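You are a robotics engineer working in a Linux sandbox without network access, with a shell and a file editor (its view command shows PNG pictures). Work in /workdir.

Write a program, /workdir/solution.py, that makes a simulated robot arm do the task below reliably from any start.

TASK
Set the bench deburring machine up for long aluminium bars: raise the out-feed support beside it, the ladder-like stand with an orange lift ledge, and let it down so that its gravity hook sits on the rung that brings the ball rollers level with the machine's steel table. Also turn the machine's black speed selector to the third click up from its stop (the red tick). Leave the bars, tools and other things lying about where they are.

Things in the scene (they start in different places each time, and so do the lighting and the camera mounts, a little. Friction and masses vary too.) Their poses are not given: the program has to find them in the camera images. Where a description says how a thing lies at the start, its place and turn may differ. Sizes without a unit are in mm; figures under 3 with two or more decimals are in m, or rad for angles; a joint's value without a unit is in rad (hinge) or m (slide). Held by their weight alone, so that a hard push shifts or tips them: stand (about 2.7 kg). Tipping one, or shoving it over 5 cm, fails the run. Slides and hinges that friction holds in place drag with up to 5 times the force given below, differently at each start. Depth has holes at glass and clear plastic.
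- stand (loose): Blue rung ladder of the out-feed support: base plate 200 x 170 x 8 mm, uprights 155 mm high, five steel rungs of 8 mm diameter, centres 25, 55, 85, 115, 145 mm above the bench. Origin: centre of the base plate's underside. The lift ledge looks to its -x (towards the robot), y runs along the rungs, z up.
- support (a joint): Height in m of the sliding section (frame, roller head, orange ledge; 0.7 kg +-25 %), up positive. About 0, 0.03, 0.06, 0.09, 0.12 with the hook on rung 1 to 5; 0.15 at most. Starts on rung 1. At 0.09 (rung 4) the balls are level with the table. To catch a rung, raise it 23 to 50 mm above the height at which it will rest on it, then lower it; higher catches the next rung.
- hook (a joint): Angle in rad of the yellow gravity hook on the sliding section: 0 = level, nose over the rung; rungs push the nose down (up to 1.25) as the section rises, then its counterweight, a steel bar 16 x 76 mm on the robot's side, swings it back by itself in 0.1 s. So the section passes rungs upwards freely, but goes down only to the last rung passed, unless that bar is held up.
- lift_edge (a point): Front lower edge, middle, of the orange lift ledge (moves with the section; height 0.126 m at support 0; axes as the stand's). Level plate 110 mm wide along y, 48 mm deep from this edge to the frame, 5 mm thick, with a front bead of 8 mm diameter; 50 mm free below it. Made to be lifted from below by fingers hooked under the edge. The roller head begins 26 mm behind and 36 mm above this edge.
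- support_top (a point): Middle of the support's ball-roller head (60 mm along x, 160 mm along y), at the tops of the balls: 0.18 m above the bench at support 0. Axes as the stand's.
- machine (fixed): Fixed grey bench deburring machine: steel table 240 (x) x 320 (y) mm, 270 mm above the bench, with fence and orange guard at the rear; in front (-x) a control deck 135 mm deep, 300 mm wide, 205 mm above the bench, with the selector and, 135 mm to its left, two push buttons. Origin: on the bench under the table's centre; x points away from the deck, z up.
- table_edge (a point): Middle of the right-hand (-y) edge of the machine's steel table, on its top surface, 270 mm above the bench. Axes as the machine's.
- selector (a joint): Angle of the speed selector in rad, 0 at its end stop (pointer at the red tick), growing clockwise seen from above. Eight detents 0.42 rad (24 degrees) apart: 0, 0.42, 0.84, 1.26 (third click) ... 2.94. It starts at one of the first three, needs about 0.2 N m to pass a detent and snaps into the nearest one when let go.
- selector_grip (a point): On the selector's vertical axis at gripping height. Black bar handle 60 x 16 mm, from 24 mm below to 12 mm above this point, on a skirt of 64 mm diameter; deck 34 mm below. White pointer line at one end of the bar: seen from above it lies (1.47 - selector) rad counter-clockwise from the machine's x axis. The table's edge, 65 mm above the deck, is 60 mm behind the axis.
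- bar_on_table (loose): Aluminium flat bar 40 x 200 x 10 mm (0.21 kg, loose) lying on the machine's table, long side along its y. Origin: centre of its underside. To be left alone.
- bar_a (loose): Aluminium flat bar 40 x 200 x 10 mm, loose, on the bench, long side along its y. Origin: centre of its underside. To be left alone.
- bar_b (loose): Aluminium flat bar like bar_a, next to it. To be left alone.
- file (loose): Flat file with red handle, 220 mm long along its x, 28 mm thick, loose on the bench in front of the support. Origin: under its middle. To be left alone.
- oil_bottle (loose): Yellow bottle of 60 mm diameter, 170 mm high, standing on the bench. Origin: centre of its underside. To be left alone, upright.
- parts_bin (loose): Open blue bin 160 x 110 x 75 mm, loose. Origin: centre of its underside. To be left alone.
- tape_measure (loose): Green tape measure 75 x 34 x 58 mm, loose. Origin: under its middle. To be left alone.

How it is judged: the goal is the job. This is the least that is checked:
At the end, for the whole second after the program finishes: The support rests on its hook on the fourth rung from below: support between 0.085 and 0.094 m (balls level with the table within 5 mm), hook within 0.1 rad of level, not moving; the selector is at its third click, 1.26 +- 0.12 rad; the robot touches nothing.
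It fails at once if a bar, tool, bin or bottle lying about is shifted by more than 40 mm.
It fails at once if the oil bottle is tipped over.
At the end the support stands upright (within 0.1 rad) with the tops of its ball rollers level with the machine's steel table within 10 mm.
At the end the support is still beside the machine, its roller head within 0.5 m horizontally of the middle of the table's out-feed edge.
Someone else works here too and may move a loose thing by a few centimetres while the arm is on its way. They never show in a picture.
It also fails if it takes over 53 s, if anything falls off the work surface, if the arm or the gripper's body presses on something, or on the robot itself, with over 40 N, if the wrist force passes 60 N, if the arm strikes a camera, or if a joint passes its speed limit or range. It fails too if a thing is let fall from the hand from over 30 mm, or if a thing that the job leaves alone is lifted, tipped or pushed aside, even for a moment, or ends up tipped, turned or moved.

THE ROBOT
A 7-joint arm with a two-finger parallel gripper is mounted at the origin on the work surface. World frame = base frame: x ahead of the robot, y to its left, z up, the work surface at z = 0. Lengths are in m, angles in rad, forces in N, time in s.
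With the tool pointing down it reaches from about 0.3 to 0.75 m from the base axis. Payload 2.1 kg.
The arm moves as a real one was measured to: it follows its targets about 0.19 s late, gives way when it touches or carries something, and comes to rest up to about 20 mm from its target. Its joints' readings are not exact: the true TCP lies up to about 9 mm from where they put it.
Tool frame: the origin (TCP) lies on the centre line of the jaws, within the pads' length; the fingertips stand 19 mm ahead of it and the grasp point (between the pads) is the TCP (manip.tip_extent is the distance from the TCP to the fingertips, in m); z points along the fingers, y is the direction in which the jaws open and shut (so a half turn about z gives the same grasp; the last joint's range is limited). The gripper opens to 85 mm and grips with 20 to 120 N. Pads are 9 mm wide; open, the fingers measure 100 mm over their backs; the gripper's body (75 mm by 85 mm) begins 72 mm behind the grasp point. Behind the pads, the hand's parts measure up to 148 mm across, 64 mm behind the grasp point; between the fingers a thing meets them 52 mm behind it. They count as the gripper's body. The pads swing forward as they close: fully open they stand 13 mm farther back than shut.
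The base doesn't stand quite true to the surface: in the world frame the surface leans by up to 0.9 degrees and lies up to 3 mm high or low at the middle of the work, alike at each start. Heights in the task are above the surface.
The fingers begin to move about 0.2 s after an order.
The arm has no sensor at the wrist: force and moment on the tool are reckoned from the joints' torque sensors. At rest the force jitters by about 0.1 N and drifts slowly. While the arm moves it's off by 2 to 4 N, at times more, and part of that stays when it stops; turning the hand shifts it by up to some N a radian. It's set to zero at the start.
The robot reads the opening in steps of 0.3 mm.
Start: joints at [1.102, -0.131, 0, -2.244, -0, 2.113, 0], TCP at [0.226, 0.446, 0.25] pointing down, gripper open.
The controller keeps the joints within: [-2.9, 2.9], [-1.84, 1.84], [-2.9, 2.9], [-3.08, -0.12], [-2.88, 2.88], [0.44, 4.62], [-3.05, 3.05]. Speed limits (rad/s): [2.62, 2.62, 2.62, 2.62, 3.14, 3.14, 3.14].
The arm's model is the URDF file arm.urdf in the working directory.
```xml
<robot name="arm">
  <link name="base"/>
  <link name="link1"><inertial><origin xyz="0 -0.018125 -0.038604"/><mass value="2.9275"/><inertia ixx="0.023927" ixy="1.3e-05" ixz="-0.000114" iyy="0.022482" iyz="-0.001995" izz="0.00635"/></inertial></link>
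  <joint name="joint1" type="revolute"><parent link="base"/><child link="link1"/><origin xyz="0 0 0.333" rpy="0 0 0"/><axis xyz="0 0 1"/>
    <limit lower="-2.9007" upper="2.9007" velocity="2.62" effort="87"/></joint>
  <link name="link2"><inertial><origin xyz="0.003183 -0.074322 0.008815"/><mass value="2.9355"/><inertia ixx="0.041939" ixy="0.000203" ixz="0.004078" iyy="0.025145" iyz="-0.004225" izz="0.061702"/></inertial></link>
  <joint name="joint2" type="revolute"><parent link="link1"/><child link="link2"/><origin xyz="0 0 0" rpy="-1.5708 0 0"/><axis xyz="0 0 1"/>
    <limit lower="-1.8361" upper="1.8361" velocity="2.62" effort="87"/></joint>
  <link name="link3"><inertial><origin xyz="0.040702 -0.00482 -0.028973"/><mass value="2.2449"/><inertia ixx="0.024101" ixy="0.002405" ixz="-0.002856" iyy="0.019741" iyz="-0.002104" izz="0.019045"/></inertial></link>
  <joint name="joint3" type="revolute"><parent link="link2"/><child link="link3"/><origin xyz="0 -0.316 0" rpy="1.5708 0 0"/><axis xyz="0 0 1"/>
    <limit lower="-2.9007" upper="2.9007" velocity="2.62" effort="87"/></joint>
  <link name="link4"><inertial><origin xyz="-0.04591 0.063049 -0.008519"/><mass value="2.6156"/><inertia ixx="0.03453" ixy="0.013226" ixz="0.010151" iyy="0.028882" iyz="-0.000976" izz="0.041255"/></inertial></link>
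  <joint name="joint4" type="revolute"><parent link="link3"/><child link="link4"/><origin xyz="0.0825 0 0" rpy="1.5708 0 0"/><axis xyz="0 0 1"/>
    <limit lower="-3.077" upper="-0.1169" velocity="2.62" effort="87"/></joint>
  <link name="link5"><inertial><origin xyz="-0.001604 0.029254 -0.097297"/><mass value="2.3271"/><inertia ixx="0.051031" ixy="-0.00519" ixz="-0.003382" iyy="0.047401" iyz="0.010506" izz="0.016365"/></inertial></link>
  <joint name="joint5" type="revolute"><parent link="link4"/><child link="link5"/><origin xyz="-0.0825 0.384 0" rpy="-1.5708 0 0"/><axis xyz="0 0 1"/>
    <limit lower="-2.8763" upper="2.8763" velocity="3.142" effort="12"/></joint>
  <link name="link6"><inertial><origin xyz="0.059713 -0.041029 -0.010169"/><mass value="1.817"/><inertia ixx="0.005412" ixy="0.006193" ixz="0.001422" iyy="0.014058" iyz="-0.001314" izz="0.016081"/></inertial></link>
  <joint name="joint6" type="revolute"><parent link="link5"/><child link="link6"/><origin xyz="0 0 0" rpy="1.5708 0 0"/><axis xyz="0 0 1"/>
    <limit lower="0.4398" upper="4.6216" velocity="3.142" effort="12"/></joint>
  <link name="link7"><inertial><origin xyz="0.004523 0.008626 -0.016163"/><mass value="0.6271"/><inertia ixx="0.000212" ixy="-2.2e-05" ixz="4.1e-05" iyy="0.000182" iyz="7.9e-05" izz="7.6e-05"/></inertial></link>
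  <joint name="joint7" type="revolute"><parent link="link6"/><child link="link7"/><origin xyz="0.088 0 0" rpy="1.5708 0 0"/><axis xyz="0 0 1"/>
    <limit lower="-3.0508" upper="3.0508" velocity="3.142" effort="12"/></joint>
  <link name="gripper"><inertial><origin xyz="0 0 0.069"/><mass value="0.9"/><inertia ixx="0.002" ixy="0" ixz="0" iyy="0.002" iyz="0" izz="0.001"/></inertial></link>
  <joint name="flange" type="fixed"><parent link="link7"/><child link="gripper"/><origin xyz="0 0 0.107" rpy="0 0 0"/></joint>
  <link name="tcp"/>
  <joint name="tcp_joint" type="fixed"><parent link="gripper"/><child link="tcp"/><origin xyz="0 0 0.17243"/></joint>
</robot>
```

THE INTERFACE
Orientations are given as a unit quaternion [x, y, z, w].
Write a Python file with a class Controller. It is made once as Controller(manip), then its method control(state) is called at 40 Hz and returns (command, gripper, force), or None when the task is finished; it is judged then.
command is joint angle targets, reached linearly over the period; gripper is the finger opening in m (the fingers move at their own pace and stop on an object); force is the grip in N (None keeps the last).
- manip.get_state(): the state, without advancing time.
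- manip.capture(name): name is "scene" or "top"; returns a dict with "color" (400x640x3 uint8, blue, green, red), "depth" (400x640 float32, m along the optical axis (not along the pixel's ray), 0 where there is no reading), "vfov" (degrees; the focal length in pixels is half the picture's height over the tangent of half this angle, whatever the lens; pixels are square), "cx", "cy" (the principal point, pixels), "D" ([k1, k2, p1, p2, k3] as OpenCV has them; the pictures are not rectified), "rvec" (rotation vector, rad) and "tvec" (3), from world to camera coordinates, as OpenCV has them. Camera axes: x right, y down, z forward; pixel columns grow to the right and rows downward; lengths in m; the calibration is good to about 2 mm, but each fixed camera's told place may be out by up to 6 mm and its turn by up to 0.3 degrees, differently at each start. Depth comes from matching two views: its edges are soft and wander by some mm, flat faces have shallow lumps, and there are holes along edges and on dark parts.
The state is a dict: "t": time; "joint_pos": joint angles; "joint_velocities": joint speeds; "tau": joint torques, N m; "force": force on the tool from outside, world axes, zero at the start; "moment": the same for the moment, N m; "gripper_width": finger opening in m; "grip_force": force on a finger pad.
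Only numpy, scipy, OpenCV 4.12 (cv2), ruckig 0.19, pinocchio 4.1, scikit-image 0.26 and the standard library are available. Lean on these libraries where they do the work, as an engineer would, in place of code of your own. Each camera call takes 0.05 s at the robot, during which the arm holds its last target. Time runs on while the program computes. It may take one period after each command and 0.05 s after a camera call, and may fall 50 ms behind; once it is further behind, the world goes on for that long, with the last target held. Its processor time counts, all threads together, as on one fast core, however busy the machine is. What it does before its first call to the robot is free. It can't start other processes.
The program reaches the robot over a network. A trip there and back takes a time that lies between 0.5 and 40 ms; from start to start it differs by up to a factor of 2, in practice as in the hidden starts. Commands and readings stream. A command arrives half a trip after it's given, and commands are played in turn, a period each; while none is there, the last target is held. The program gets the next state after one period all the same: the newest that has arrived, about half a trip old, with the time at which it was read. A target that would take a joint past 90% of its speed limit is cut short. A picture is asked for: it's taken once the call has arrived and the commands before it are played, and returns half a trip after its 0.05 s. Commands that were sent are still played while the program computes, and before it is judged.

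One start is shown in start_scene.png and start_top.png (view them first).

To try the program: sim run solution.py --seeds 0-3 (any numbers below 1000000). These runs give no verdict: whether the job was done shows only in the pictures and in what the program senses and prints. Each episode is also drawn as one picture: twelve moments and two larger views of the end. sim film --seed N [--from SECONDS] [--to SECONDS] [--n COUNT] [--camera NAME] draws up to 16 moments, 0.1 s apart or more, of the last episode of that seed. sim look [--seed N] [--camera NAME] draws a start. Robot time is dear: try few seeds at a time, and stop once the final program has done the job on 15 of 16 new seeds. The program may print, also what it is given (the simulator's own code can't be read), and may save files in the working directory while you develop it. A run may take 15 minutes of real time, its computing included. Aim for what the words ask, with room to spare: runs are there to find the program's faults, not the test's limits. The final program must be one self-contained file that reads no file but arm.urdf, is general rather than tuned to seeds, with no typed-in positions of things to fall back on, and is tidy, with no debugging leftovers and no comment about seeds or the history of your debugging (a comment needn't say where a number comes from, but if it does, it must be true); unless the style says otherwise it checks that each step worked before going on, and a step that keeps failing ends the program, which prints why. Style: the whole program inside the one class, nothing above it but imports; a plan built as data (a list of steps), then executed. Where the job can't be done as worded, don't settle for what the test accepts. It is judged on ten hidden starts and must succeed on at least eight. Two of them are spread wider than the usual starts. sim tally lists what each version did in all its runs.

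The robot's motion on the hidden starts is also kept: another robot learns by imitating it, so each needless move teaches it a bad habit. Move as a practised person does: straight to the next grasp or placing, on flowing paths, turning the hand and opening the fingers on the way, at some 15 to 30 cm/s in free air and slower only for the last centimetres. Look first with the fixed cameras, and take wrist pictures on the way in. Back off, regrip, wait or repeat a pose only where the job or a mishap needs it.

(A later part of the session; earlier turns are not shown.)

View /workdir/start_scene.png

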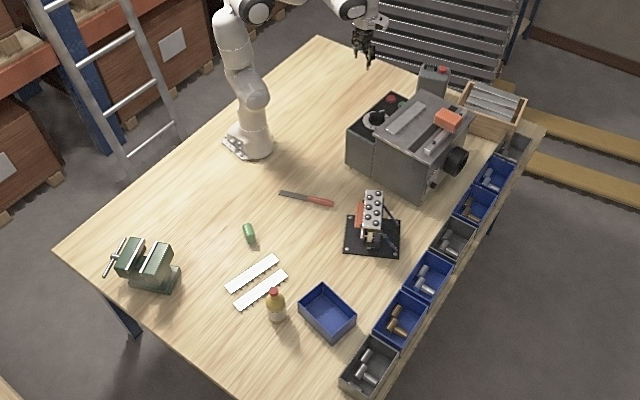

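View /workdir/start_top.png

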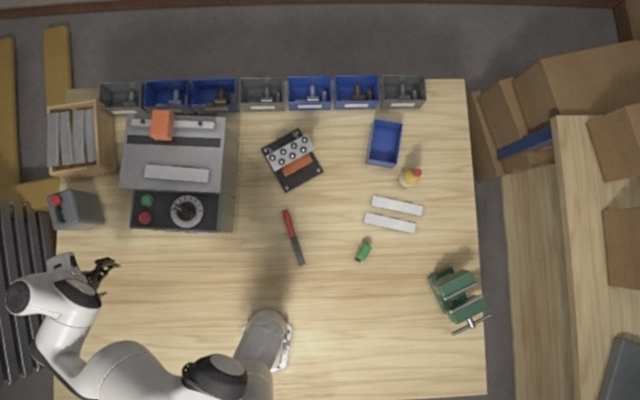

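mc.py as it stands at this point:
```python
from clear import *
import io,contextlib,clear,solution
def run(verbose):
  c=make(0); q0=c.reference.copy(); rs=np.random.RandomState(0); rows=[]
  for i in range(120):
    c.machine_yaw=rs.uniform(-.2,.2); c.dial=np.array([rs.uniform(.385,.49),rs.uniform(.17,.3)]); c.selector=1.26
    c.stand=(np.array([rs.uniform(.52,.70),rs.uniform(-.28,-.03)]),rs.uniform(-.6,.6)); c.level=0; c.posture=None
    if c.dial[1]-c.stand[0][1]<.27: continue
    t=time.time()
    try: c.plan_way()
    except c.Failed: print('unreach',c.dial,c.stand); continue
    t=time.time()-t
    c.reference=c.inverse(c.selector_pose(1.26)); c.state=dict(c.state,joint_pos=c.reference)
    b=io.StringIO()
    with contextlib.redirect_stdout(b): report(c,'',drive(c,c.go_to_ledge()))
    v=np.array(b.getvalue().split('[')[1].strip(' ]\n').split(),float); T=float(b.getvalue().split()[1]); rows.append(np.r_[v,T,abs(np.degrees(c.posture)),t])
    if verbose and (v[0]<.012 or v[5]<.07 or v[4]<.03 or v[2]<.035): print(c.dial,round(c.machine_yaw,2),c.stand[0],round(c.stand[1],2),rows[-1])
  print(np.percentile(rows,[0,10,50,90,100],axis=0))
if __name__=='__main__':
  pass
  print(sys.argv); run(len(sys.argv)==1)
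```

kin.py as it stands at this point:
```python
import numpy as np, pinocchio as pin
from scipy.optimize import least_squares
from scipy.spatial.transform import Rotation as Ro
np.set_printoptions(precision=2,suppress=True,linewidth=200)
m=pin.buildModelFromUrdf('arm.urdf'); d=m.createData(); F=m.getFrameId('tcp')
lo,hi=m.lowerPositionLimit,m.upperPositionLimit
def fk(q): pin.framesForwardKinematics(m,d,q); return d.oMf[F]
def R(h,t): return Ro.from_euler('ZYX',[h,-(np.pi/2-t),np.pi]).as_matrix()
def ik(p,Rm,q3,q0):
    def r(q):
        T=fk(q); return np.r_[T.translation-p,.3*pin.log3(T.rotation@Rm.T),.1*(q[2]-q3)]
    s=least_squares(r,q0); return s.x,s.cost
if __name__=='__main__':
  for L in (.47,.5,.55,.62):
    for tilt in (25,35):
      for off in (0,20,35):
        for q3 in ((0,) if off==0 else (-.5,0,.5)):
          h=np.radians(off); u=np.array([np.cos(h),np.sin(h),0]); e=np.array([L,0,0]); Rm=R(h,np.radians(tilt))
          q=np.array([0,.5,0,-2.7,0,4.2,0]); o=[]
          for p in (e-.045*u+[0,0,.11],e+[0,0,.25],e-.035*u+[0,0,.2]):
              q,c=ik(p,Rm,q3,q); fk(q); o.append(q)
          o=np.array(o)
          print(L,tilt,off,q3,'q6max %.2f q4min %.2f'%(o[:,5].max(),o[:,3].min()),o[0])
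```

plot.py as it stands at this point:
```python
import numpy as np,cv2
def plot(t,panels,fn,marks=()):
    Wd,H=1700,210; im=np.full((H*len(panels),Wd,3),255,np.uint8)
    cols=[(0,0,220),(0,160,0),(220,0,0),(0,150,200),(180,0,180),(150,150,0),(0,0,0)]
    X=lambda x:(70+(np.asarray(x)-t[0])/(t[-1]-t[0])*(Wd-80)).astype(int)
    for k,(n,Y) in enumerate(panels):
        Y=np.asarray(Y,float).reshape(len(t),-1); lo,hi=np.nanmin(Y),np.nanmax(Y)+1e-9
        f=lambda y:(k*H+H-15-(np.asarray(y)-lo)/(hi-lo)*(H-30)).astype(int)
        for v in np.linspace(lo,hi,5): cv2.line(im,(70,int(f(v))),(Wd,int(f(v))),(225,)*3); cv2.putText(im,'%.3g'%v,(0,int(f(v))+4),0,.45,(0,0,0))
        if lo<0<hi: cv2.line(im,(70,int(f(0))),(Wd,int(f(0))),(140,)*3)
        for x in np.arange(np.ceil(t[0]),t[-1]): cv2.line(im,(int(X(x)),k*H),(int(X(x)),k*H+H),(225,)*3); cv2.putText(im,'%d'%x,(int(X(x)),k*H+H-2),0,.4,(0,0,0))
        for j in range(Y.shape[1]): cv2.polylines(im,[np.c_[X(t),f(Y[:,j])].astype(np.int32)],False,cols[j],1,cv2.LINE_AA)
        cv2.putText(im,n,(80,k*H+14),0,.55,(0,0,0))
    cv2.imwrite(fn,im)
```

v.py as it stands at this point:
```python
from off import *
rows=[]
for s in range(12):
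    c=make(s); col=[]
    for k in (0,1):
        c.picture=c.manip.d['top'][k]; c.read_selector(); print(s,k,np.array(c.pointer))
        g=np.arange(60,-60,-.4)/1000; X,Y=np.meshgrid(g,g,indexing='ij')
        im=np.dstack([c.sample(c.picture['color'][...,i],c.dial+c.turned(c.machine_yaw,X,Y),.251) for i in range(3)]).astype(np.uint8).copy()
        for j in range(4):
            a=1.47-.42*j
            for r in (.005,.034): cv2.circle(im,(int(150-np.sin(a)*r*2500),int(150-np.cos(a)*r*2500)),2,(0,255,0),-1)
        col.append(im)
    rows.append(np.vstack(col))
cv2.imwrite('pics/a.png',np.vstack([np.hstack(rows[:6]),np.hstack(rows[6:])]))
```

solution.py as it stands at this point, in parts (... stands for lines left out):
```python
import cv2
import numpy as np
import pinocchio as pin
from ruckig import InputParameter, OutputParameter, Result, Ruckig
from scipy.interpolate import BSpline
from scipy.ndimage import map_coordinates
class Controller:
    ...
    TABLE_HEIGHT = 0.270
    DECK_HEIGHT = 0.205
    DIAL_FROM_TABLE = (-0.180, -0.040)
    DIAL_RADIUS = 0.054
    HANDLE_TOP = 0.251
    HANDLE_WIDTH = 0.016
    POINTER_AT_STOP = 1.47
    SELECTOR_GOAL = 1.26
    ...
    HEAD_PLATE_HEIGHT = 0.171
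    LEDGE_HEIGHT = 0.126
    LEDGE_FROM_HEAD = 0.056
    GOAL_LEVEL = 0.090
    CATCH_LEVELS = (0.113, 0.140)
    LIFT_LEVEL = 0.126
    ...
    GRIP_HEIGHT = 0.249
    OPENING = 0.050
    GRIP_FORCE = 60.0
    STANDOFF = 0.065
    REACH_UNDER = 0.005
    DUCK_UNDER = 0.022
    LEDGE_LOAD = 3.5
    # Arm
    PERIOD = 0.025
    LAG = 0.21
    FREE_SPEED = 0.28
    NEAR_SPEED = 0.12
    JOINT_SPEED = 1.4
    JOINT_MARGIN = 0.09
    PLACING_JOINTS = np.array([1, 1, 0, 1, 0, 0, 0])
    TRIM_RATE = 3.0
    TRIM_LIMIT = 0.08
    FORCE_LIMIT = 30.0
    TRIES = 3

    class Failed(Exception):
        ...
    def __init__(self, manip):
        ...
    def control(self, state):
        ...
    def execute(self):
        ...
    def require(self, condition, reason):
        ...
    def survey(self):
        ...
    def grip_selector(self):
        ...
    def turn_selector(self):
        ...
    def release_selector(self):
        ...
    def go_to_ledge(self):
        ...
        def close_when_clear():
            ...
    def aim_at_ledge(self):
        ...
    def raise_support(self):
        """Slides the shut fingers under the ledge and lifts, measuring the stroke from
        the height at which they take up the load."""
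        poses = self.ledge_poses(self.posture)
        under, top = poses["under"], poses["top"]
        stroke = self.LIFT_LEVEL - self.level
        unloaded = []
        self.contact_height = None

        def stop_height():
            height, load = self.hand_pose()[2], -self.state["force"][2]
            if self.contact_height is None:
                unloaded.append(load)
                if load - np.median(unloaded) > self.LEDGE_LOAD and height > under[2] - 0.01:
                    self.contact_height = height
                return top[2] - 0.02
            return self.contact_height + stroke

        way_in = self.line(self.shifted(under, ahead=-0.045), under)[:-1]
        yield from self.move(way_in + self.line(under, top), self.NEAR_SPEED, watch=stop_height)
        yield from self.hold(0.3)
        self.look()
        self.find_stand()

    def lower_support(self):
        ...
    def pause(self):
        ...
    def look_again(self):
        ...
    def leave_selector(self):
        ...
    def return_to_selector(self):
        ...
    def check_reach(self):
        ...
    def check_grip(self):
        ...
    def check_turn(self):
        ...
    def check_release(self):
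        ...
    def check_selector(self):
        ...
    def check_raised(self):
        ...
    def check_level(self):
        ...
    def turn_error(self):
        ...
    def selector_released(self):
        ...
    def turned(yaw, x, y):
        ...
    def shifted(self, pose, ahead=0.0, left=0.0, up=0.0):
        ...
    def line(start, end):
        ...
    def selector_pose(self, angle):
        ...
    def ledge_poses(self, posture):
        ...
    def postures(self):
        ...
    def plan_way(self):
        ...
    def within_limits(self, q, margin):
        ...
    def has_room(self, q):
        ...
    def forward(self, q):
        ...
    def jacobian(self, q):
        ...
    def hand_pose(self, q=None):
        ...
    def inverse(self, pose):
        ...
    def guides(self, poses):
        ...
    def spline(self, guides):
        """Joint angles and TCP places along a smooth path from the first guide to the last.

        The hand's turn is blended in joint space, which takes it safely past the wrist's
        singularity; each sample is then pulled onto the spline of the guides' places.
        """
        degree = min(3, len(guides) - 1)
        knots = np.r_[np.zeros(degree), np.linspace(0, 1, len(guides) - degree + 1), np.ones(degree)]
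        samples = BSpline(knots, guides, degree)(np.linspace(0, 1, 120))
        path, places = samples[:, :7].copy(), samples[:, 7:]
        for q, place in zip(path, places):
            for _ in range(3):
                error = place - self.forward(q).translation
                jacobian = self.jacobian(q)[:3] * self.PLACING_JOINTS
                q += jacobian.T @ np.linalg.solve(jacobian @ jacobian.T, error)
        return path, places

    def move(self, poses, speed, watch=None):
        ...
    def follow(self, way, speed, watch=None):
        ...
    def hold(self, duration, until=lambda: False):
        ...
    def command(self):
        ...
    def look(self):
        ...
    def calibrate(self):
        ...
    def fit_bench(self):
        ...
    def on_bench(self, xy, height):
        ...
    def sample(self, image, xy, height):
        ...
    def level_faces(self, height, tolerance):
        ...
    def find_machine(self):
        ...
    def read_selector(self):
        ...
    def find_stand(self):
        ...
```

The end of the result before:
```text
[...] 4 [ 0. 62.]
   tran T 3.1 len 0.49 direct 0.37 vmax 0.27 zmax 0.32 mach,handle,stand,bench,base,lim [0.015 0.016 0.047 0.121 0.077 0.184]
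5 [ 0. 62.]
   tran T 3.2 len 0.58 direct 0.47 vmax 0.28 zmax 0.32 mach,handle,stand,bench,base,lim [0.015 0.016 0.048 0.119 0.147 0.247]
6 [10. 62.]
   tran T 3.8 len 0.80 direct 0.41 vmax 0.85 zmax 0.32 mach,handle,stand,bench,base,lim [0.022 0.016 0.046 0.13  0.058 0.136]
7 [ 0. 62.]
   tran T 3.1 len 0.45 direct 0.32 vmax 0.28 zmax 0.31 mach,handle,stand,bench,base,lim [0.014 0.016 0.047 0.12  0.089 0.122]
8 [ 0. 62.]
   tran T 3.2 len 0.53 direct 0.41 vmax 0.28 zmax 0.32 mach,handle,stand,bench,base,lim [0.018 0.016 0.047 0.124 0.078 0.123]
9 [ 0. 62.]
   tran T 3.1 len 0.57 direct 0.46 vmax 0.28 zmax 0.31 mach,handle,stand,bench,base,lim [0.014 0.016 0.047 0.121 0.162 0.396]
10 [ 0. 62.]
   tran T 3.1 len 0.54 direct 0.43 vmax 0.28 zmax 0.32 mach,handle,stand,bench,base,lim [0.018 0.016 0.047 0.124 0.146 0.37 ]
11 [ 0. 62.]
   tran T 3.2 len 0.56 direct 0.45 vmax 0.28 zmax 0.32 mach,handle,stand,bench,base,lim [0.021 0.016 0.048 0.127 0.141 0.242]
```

```bash
cd /workdir; python3 - <<'E'
s=open('solution.py').read()
def rep(a,b,n=1):
    global s
    assert s.count(a)>=1,a
    s=s.replace(a,b)
rep('''        for q, place in zip(path, places):
            for _ in range(3):
                error = place - self.forward(q).translation
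                jacobian = self.jacobian(q)[:3] * self.PLACING_JOINTS
                q += jacobian.T @ np.linalg.solve(jacobian @ jacobian.T, error)
''','''        pull = np.zeros(7)
        for q, place in zip(path, places):
            for _ in range(3):
                error = place - self.forward(q + pull).translation
                jacobian = self.jacobian(q + pull)[:3, self.PLACING_JOINTS]
                pull[self.PLACING_JOINTS] += np.linalg.solve(jacobian, error)
            q += pull
''')
rep('np.array([1, 1, 0, 1, 0, 0, 0])','[0, 1, 3]')
open('solution.py','w').write(s)
E
OMP_NUM_THREADS=1 python3 mc.py; python3 clear.py | grep -v sel
cat > devtail.py <<'E'

import pickle, time as _time, os
_Base = Controller
class Controller(_Base):
    def __init__(s, manip):
        s.log=[]; s.pics=[]; s.ev=[]
        super().__init__(manip)
    def look(s):
        super().look(); s.pics.append((s.state['t'], s.picture, np.array(s.state['joint_pos'])))
    def find_stand(s):
        super().find_stand(); print('  t %.2f stand %s yaw %.2f level %.1f tcpz %.1f'%(s.state['t'],(s.stand[0]*1000).round(),s.stand[1],s.level*1000,s.hand_pose()[2]*1000))
    def read_selector(s):
        super().read_selector(); print('  t %.2f selector %.2f'%(s.state['t'],s.selector))
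    def control(s, st):
        c=super().control(st)
        if c is None:
            ch=getattr(s,'contact_height',None)
            print('  posture',None if s.posture is None else np.degrees(s.posture).round(),'contact-edge', ch and round(1000*(ch-s.ledge_poses(s.posture)['under'][2]-s.DUCK_UNDER+s.level),1))
            pickle.dump(dict(log=s.log,pics=s.pics),open('logs/r%.3f.pkl'%_time.time(),'wb'))
        else: s.log.append((st,c,s.reference.copy()))
        return c
E
cat > dev.sh <<'E'
mkdir -p logs; cat solution.py devtail.py > dev.py
for s in "$@"; do sim run dev.py --seeds $s-$s; mv logs/r*.pkl logs/s$s.pkl; done
E
cat > pl.py <<'E'
from kin import *; from plot import plot; import pickle,sys
L=pickle.load(open(f'logs/s{sys.argv[1]}.pkl','rb'))['log']; t=np.array([l[0]['t'] for l in L]); q=np.array([l[0]['joint_pos'] for l in L]); qr=np.array([l[2] for l in L]); qc=np.array([l[1][0] for l in L]); f=np.array([l[0]['force'] for l in L])
P=lambda Q:np.array([fk(x).translation.copy() for x in Q])
qd=np.array([np.interp(t-.21,t,x) for x in qr.T]).T; p=P(q)
plot(t,[('q',q),('trim',(qc-qr)*1000),('p',p),('speed',np.linalg.norm(np.gradient(p,t,axis=0),axis=1)),('p-pd mm',(p-P(qd))*1000),('f',f),('w,grip',[[l[0]['gripper_width']*1000,l[0]['grip_force']] for l in L])],'pics/a.png')
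E
bash dev.sh 0; python3 pl.py 0
```

View /workdir/pics/a.png

```text
['mc.py']
[0.482 0.179] 0.03 [ 0.536 -0.275] 0.4 [ 0.015  0.016  0.033  0.107  0.099  0.317  3.5    0.    62.     0.007]
[0.416 0.201] 0.18 [ 0.538 -0.276] 0.52 [ 0.015  0.016  0.032  0.106  0.088  0.268  3.7    0.    62.     0.008]
unreach [0.452 0.218] (array([ 0.545, -0.074]), -0.3721825057166904)
unreach [0.391 0.264] (array([ 0.522, -0.087]), -0.42366402551954996)
[[ 0.014  0.016  0.032  0.104  0.04   0.091  3.     0.    56.     0.006]
 [ 0.015  0.016  0.042  0.108  0.053  0.1    3.1    0.    62.     0.006]
 [ 0.015  0.016  0.047  0.12   0.095  0.215  3.4    0.    62.     0.006]
 [ 0.015  0.016  0.047  0.121  0.152  0.39   3.7   15.    62.     0.021]
 [ 0.015  0.016  0.048  0.146  0.175  0.502  3.9   35.    62.     0.034]]
0 [ 0. 62.]
   tran T 3.2 len 0.49 direct 0.37 vmax 0.28 zmax 0.32 mach,handle,stand,bench,base,lim [0.015 0.016 0.047 0.12  0.079 0.099]
1 [ 0. 62.]
   tran T 3.5 len 0.45 direct 0.32 vmax 0.28 zmax 0.32 mach,handle,stand,bench,base,lim [0.017 0.016 0.047 0.121 0.079 0.124]
2 [-15.  62.]
   tran T 3.8 len 0.55 direct 0.44 vmax 0.28 zmax 0.32 mach,handle,stand,bench,base,lim [0.018 0.016 0.044 0.118 0.079 0.112]
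3 [10. 62.]
   tran T 3.8 len 0.56 direct 0.45 vmax 0.28 zmax 0.32 mach,handle,stand,bench,base,lim [0.021 0.016 0.046 0.128 0.059 0.115]
4 [ 0. 62.]
   tran T 3.1 len 0.49 direct 0.37 vmax 0.27 zmax 0.32 mach,handle,stand,bench,base,lim [0.015 0.016 0.047 0.121 0.077 0.184]
5 [ 0. 62.]
   tran T 3.2 len 0.58 direct 0.47 vmax 0.28 zmax 0.32 mach,handle,stand,bench,base,lim [0.015 0.016 0.048 0.119 0.147 0.247]
6 [10. 62.]
   tran T 3.7 len 0.53 direct 0.41 vmax 0.28 zmax 0.32 mach,handle,stand,bench,base,lim [0.022 0.016 0.046 0.13  0.058 0.136]
7 [ 0. 62.]
   tran T 3.1 len 0.45 direct 0.32 vmax 0.28 zmax 0.31 mach,handle,stand,bench,base,lim [0.014 0.016 0.047 0.12  0.089 0.122]
8 [ 0. 62.]
   tran T 3.2 len 0.53 direct 0.41 vmax 0.28 zmax 0.32 mach,handle,stand,bench,base,lim [0.018 0.016 0.047 0.124 0.078 0.123]
9 [ 0. 62.]
   tran T 3.1 len 0.57 direct 0.46 vmax 0.28 zmax 0.31 mach,handle,stand,bench,base,lim [0.014 0.016 0.047 0.121 0.162 0.396]
10 [ 0. 62.]
   tran T 3.1 len 0.54 direct 0.43 vmax 0.28 zmax 0.32 mach,handle,stand,bench,base,lim [0.018 0.016 0.047 0.124 0.146 0.37 ]
11 [ 0. 62.]
   tran T 3.2 len 0.56 direct 0.45 vmax 0.28 zmax 0.32 mach,handle,stand,bench,base,lim [0.021 0.016 0.048 0.127 0.141 0.242]
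seed 0: ran (20.32 s, 0.07 s of it while the program computed)
  peaks (forces smoothed over 0.04 s; joint_speed as a share of its limit): {'wrist_N': 16.12, 'joint_speed': 0.45}
  printed:
      t 0.00 selector 0.83
      t 0.00 stand [ 606. -119.] yaw -0.22 level 0.4 tcpz 249.4
      t 3.47 stand [ 605. -121.] yaw -0.21 level 0.3 tcpz 235.4
      t 6.95 selector 1.30
      t 6.95 stand [ 604. -118.] yaw -0.22 level 0.6 tcpz 116.0
      t 9.63 stand [ 602. -114.] yaw -0.22 level 90.8 tcpz 216.4
    raise support: the support was raised to 91 mm
      t 11.03 stand [ 601. -115.] yaw -0.19 level 60.9 tcpz 231.4
      t 11.03 stand [ 601. -115.] yaw -0.19 level 60.9 tcpz 231.4
      t 13.72 stand [ 589. -121.] yaw -0.12 level 107.6 tcpz 223.3
    raise support: the support was raised to 108 mm
      t 15.24 stand [ 603. -113.] yaw -0.18 level 89.9 tcpz 195.4
      t 15.24 stand [ 603. -113.] yaw -0.18 level 89.9 tcpz 195.4
      t 17.35 stand [ 601. -115.] yaw -0.20 level 114.3 tcpz 229.5
      t 18.93 stand [ 604. -111.] yaw -0.21 level 91.0 tcpz 184.8
    Done: selector at 1.30 rad, support at 91 mm.
      posture [-10.  62.] contact-edge 78.3
seed 0 drawn, picture: /workdir/pics/film_14_0.png
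1 run
```

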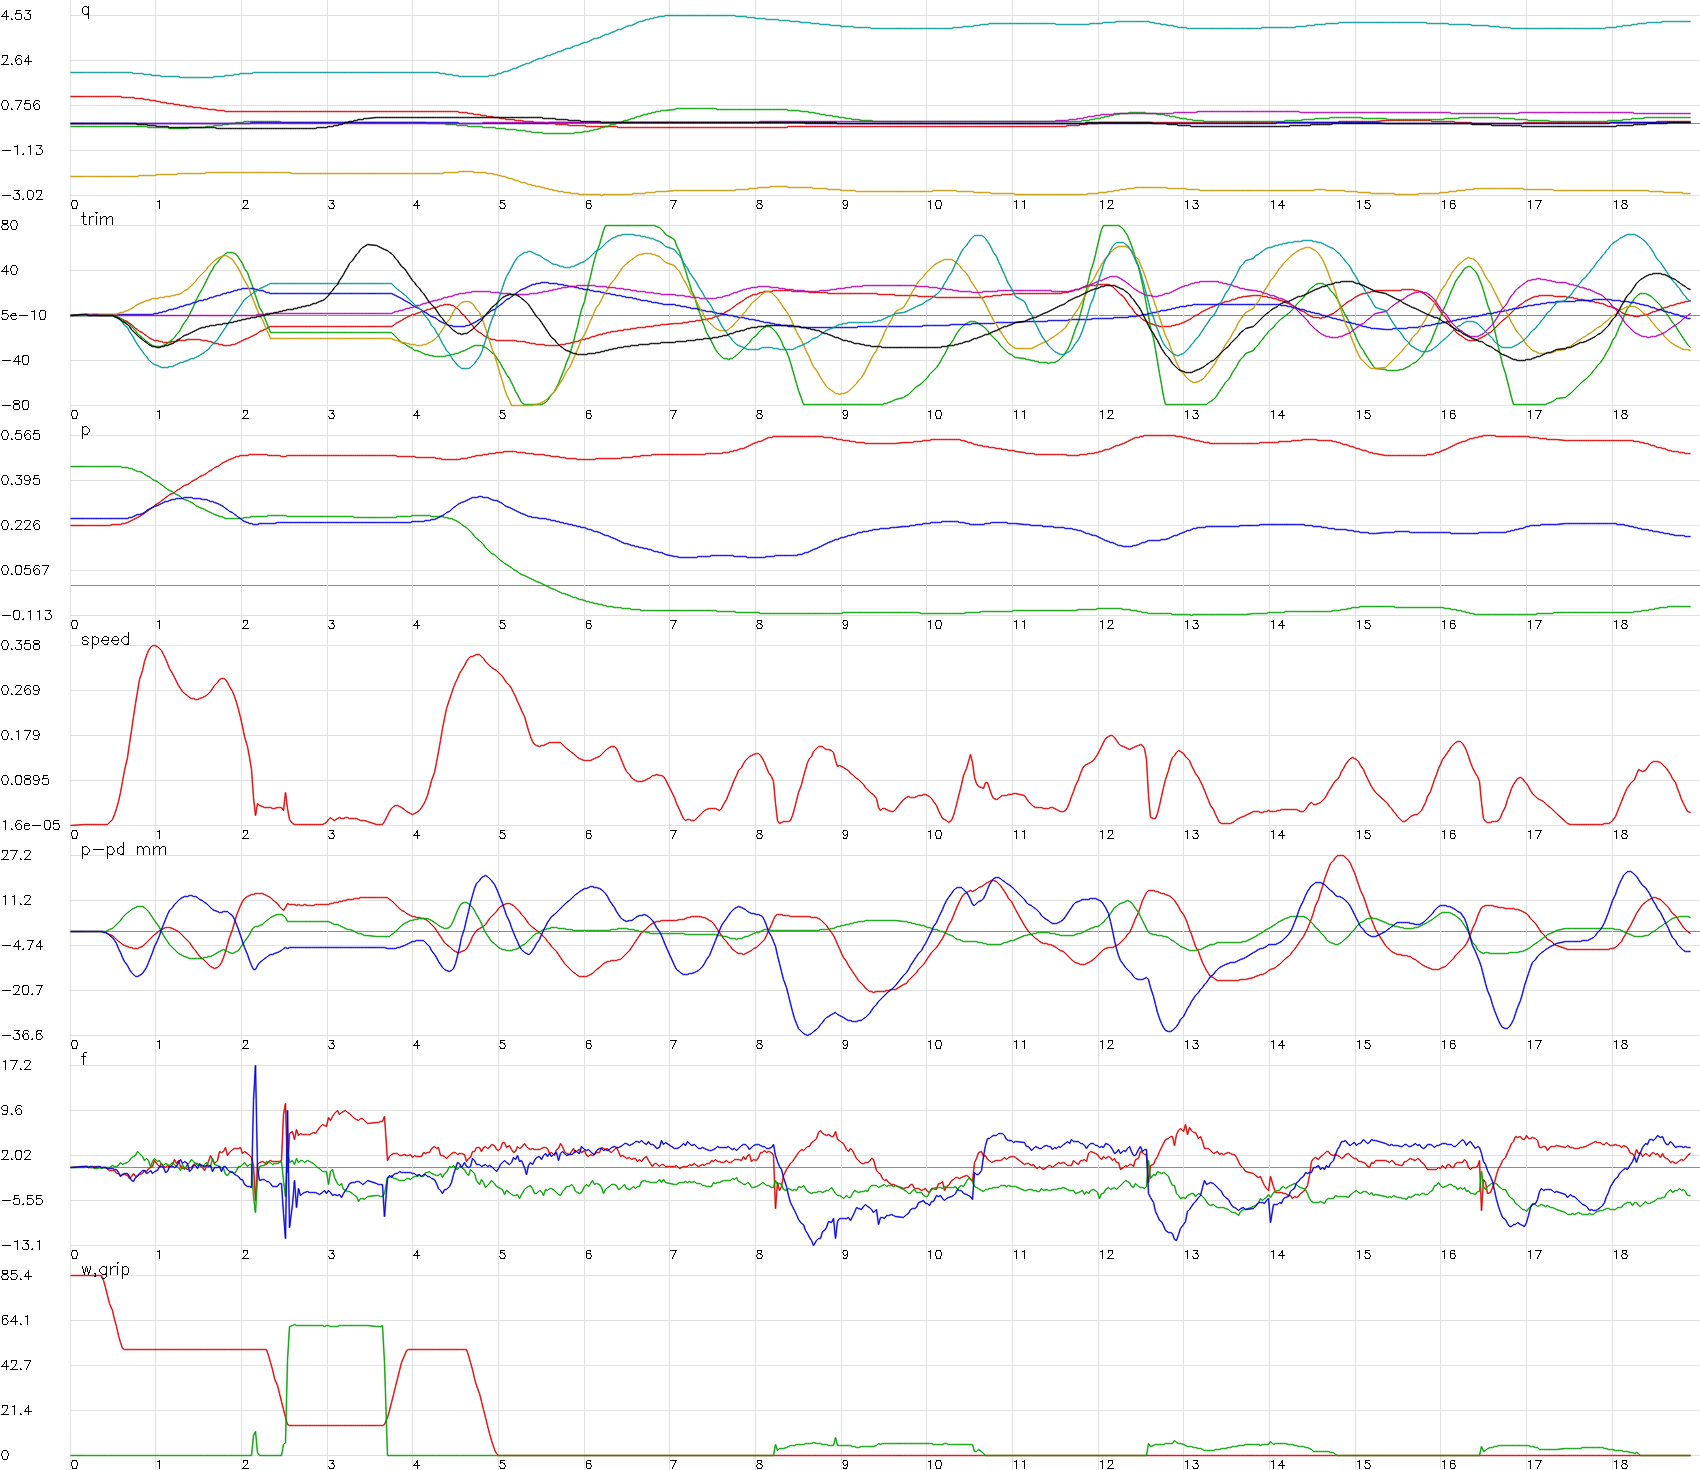

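```bash
cd /workdir; cat > idn.py <<'E'
from kin import *; from plot import plot; import pickle,sys
from scipy.signal import savgol_filter as sg
def get(L):
    t=np.array([l[0]['t'] for l in L]); A=lambda k:np.array([l[0][k] for l in L])
    return t,A('joint_pos'),A('joint_velocities'),np.array([l[1][0] for l in L]),A('tau'),A('force')
D=[get(pickle.load(open('ident.pkl','rb'))),get(pickle.load(open('logs/s0.pkl','rb'))['log'])]
masks=[lambda t:(t<7.1)|(t>8.8),lambda t:(t<2.05)|((t>3.9)&(t<8.1))|((t>10.8)&(t<12.5))|((t>14.9)&(t<16.4))]
for dl in (0.025,.04,.05,.065,.08,.1):
  X=[];Y=[];JJ=[]
  for (t,q,v,qc,tau,f),mk in zip(D,masks):
    a=sg(v,7,2,deriv=1,delta=.025,axis=0); qd=np.array([np.interp(t-dl,t,x) for x in qc.T]).T
    for i in np.where(mk(t))[0]:
        J=pin.computeFrameJacobian(m,d,q[i],F,pin.LOCAL_WORLD_ALIGNED).copy(); Jf=pin.computeFrameJacobian(m,d,q[i],m.getFrameId('gripper'),pin.LOCAL_WORLD_ALIGNED).copy()
        e=qd[i]-q[i]; dyn=pin.rnea(m,d,q[i],v[i],a[i]).copy()-pin.computeGeneralizedGravity(m,d,q[i])
        L=Jf[:3].T@Jf[:3]; R=J[3:].T@J[3:]
        A=np.c_[np.diag(e),L@e,R@e,-np.diag(v[i]),-L@v[i],-R@v[i],-np.diag(np.sign(v[i])),-np.diag(a[i])]
        k=abs(v[i])>.03; X.append(A[k]); Y.append(dyn[k]); JJ.append(np.arange(7)[k])
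  X=np.vstack(X);Y=np.concatenate(Y);JJ=np.concatenate(JJ)
  K0=np.r_[40,30,50,25,35,25,10,400,15]; D0=np.r_[4,6,5,5,3,2,1,37,2]
  y=Y-X[:,:9]@K0; p=np.linalg.lstsq(X[:,9:],y,rcond=None)[0]; r=X[:,9:]@p-y
  print(dl,'fixedK D',p[:9],'fr',p[9:16],'arm',p[16:],'res',np.array([r[JJ==j].std() for j in range(7)]))
  y=Y-X[:,:18]@np.r_[K0,D0]; p=np.linalg.lstsq(X[:,18:],y,rcond=None)[0]; r=X[:,18:]@p-y
  print('     fixedKD',p,'res',np.array([r[JJ==j].std() for j in range(7)]))
  p=np.linalg.lstsq(X,Y,rcond=None)[0]; print('     free',p[:18])
t,q,v,qc,tau,f=D[0]
plot(t,[('tau-g',tau-np.array([pin.computeGeneralizedGravity(m,d,x).copy() for x in q]))],'pics/a.png')
E
python3 idn.py
```

```text
0.025 fixedK D [ 8.49  7.22 56.31  6.7   5.95  4.38  1.61 68.41  3.63] fr [ 0.99  1.7  -1.02  1.09  0.87  0.75  0.53] arm [1.68 1.52 4.27 1.06 0.54 0.3  0.32] res [0.7  1.19 0.94 0.79 0.22 0.3  0.21]
     fixedKD [ 3.95  2.98  3.93  2.17  1.61  1.84  0.94  1.85  1.54 -2.08  0.93  0.55  0.32  0.31] res [2.61 1.66 1.38 1.52 0.55 0.96 0.8 ]
     free [-16.74 -12.17   5.1   -5.25   3.17   5.45  -1.   137.09  -0.23  -3.54  -3.03 -16.63  -1.47   0.5    1.08  -0.15  27.6   -0.12]
0.04 fixedK D [ 7.93  7.1  47.23  6.44  5.59  4.    1.46 63.78  3.47] fr [ 0.95  1.64 -0.73  1.06  0.84  0.76  0.53] arm [1.41 1.3  3.7  0.9  0.45 0.25 0.27] res [0.58 1.02 0.8  0.66 0.18 0.27 0.18]
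     fixedKD [ 3.51  2.75  3.43  1.98  1.48  1.69  0.86  1.56  1.31 -1.76  0.8   0.46  0.26  0.26] res [2.25 1.45 1.16 1.31 0.47 0.82 0.68]
     free [-15.59 -12.58   2.92  -5.47   3.36   6.09  -1.03 149.67  -0.09  -3.17  -2.96 -17.44  -1.49   0.5    1.12  -0.14  28.44  -0.08]
0.05 fixedK D [ 7.56  7.01 41.18  6.27  5.34  3.76  1.36 60.69  3.37] fr [ 0.93  1.61 -0.53  1.04  0.82  0.77  0.53] arm [1.23 1.16 3.32 0.8  0.39 0.21 0.23] res [0.5  0.92 0.71 0.59 0.15 0.25 0.16]
     fixedKD [ 3.22  2.61  3.09  1.85  1.4   1.59  0.81  1.36  1.16 -1.55  0.71  0.4   0.23  0.23] res [2.01 1.3  1.   1.16 0.42 0.73 0.6 ]
     free [-14.32 -12.72   1.26  -5.72   3.43   6.54  -0.98 158.56   0.06  -2.86  -2.88 -18.19  -1.52   0.48   1.14  -0.12  28.91  -0.05]
0.065 fixedK D [ 6.98  6.84 32.54  6.    4.93  3.39  1.2  55.88  3.19] fr [ 0.9   1.56 -0.25  1.02  0.79  0.78  0.53] arm [0.99 0.95 2.76 0.65 0.31 0.17 0.19] res [0.39 0.77 0.58 0.49 0.12 0.23 0.14]
     fixedKD [ 2.77  2.37  2.58  1.64  1.28  1.44  0.73  1.09  0.95 -1.19  0.58  0.32  0.18  0.18] res [1.64 1.09 0.78 0.95 0.35 0.59 0.48]
     free [-12.08 -12.8   -1.37  -6.24   3.4    7.16  -0.78 171.66   0.38  -2.36  -2.72 -19.56  -1.58   0.43   1.13  -0.08  29.21   0.01]
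0.08 fixedK D [ 6.39  6.66 24.07  5.73  4.52  3.01  1.05 51.02  3.01] fr [0.87 1.51 0.02 0.99 0.77 0.78 0.53] arm [0.76 0.75 2.22 0.5  0.24 0.12 0.14] res [0.3  0.65 0.46 0.42 0.09 0.21 0.12]
     fixedKD [ 2.32  2.13  2.08  1.44  1.16  1.29  0.65  0.83  0.74 -0.8   0.45  0.24  0.13  0.14] res [1.26 0.88 0.56 0.74 0.27 0.46 0.35]
     free [ -9.59 -12.57  -4.39  -7.07   3.2    7.72  -0.44 183.92   0.82  -1.89  -2.47 -21.48  -1.68   0.36   1.1   -0.03  29.01   0.09]
0.1 fixedK D [ 5.6   6.37 13.19  5.35  3.93  2.52  0.84 44.39  2.76] fr [0.84 1.45 0.38 0.95 0.75 0.79 0.53] arm [0.46 0.49 1.53 0.31 0.14 0.07 0.09] res [0.2  0.51 0.3  0.37 0.07 0.19 0.11]
     fixedKD [ 1.72  1.79  1.4   1.16  0.99  1.08  0.55  0.51  0.47 -0.21  0.29  0.14  0.07  0.09] res [0.77 0.61 0.28 0.49 0.17 0.29 0.18]
     free [ -7.1  -11.71  -8.95  -8.76   2.7    8.21   0.15 196.21   1.61  -1.46  -2.04 -24.98  -1.88   0.24   1.     0.04  27.65   0.2 ]
```

```bash
cd /workdir; sed -i 's/for dl in (.*/for dl in (.11,.12,.13,.14,.15):/; s/-np.diag(a\[i\])\]/-np.diag(a[i]),J[2],np.eye(7)]/' idn.py; python3 idn.py
```

```text
0.11 fixedK D [ 5.47  7.03 13.18  5.41  3.81  2.23  1.23 40.96  1.96] fr [0.81 1.07 0.41 0.9  0.7  0.89 0.43] arm [ 0.34  0.35  0.67  0.2   0.1   0.09  0.07 -1.91 -0.03  0.02 -0.12  0.28 -0.06  0.11 -0.06] res [0.11 0.31 0.17 0.22 0.07 0.11 0.07]
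     fixedKD [ 1.3   1.5   1.02  1.1   0.88  0.96  0.52  0.35  0.36  0.33  0.18  0.1   0.08  0.07 -1.79  0.25 -0.01  0.23  0.27 -0.04  0.08 -0.08] res [0.51 0.46 0.14 0.33 0.14 0.12 0.09]
     free [ 23.69  11.15  23.28  10.88  18.18  19.19   6.16 312.85  12.78   3.08   3.15  -2.28   2.5    1.95   1.76   0.8   34.24   1.62]
0.12 fixedK D [ 5.05  6.84  9.15  5.2   3.5   1.98  1.11 37.8   1.84] fr [0.79 1.04 0.53 0.88 0.69 0.89 0.43] arm [ 0.21  0.23  0.32  0.11  0.06  0.06  0.04 -1.96 -0.05 -0.   -0.22  0.31 -0.07  0.12 -0.06] res [0.07 0.27 0.11 0.22 0.07 0.12 0.06]
     fixedKD [ 1.07  1.33  0.76  0.96  0.79  0.86  0.45  0.21  0.23  0.33  0.11  0.06  0.06  0.04 -1.77  0.08  0.01 -0.17  0.26 -0.06  0.12 -0.04] res [0.28 0.36 0.11 0.25 0.1  0.1  0.03]
     free [ 27.44  14.33  30.45  12.46  20.32  20.6    7.17 336.36  14.93   3.28   3.77  -0.45   2.77   2.     1.65   0.82  33.72   1.8 ]
0.13 fixedK D [ 4.63  6.65  5.25  4.98  3.17  1.73  1.   34.57  1.72] fr [0.78 1.01 0.64 0.86 0.68 0.89 0.43] arm [ 0.09  0.11  0.    0.03  0.03  0.04  0.02 -2.   -0.07 -0.03 -0.32  0.33 -0.07  0.13 -0.05] res [0.06 0.24 0.07 0.23 0.07 0.13 0.05]
     fixedKD [ 0.84  1.14  0.51  0.81  0.7   0.76  0.38  0.08  0.11  0.38  0.03  0.02  0.04  0.02 -1.74 -0.09  0.03 -0.57  0.24 -0.07  0.16  0.  ] res [0.14 0.3  0.17 0.25 0.08 0.16 0.08]
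     free [ 28.81  16.54  37.59  13.02  21.64  21.72   7.72 356.57  16.77   3.13   4.15   0.74   2.82   1.92   1.5    0.78  32.7    1.9 ]
0.14 fixedK D [ 4.2   6.44  1.51  4.76  2.84  1.48  0.89 31.29  1.59] fr [0.77 0.99 0.75 0.84 0.67 0.9  0.43] arm [-0.02 -0.   -0.28 -0.05 -0.01  0.03  0.   -2.04 -0.09 -0.05 -0.41  0.35 -0.07  0.13 -0.05] res [0.08 0.24 0.09 0.26 0.08 0.14 0.05]
     fixedKD [ 0.6   0.96  0.26  0.66  0.61  0.66  0.31 -0.05 -0.    0.46 -0.03 -0.01  0.02  0.   -1.71 -0.26  0.06 -0.96  0.22 -0.08  0.21  0.05] res [0.3  0.32 0.26 0.33 0.1  0.24 0.17]
     free [ 27.96  17.73  44.39  12.57  22.04  22.52   7.81 372.43  18.18   2.71   4.3    1.18   2.67   1.74   1.32   0.69  31.17   1.91]
0.15 fixedK D [ 3.78  6.24 -2.24  4.53  2.51  1.23  0.77 28.    1.47] fr [0.76 0.96 0.87 0.83 0.66 0.9  0.43] arm [-0.13 -0.11 -0.56 -0.13 -0.04  0.01 -0.02 -2.08 -0.1  -0.07 -0.5   0.36 -0.07  0.14 -0.05] res [0.12 0.27 0.14 0.29 0.08 0.15 0.06]
     fixedKD [ 0.37  0.78  0.01  0.51  0.52  0.56  0.24 -0.17 -0.12  0.55 -0.1  -0.04 -0.   -0.02 -1.68 -0.42  0.09 -1.35  0.2  -0.1   0.25  0.09] res [0.53 0.41 0.35 0.45 0.14 0.33 0.26]
     free [ 24.44  17.84  51.41  10.83  21.28  22.87   7.36 381.53  19.04   2.05   4.23   0.93   2.3    1.47   1.11   0.57  29.11   1.82]
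```

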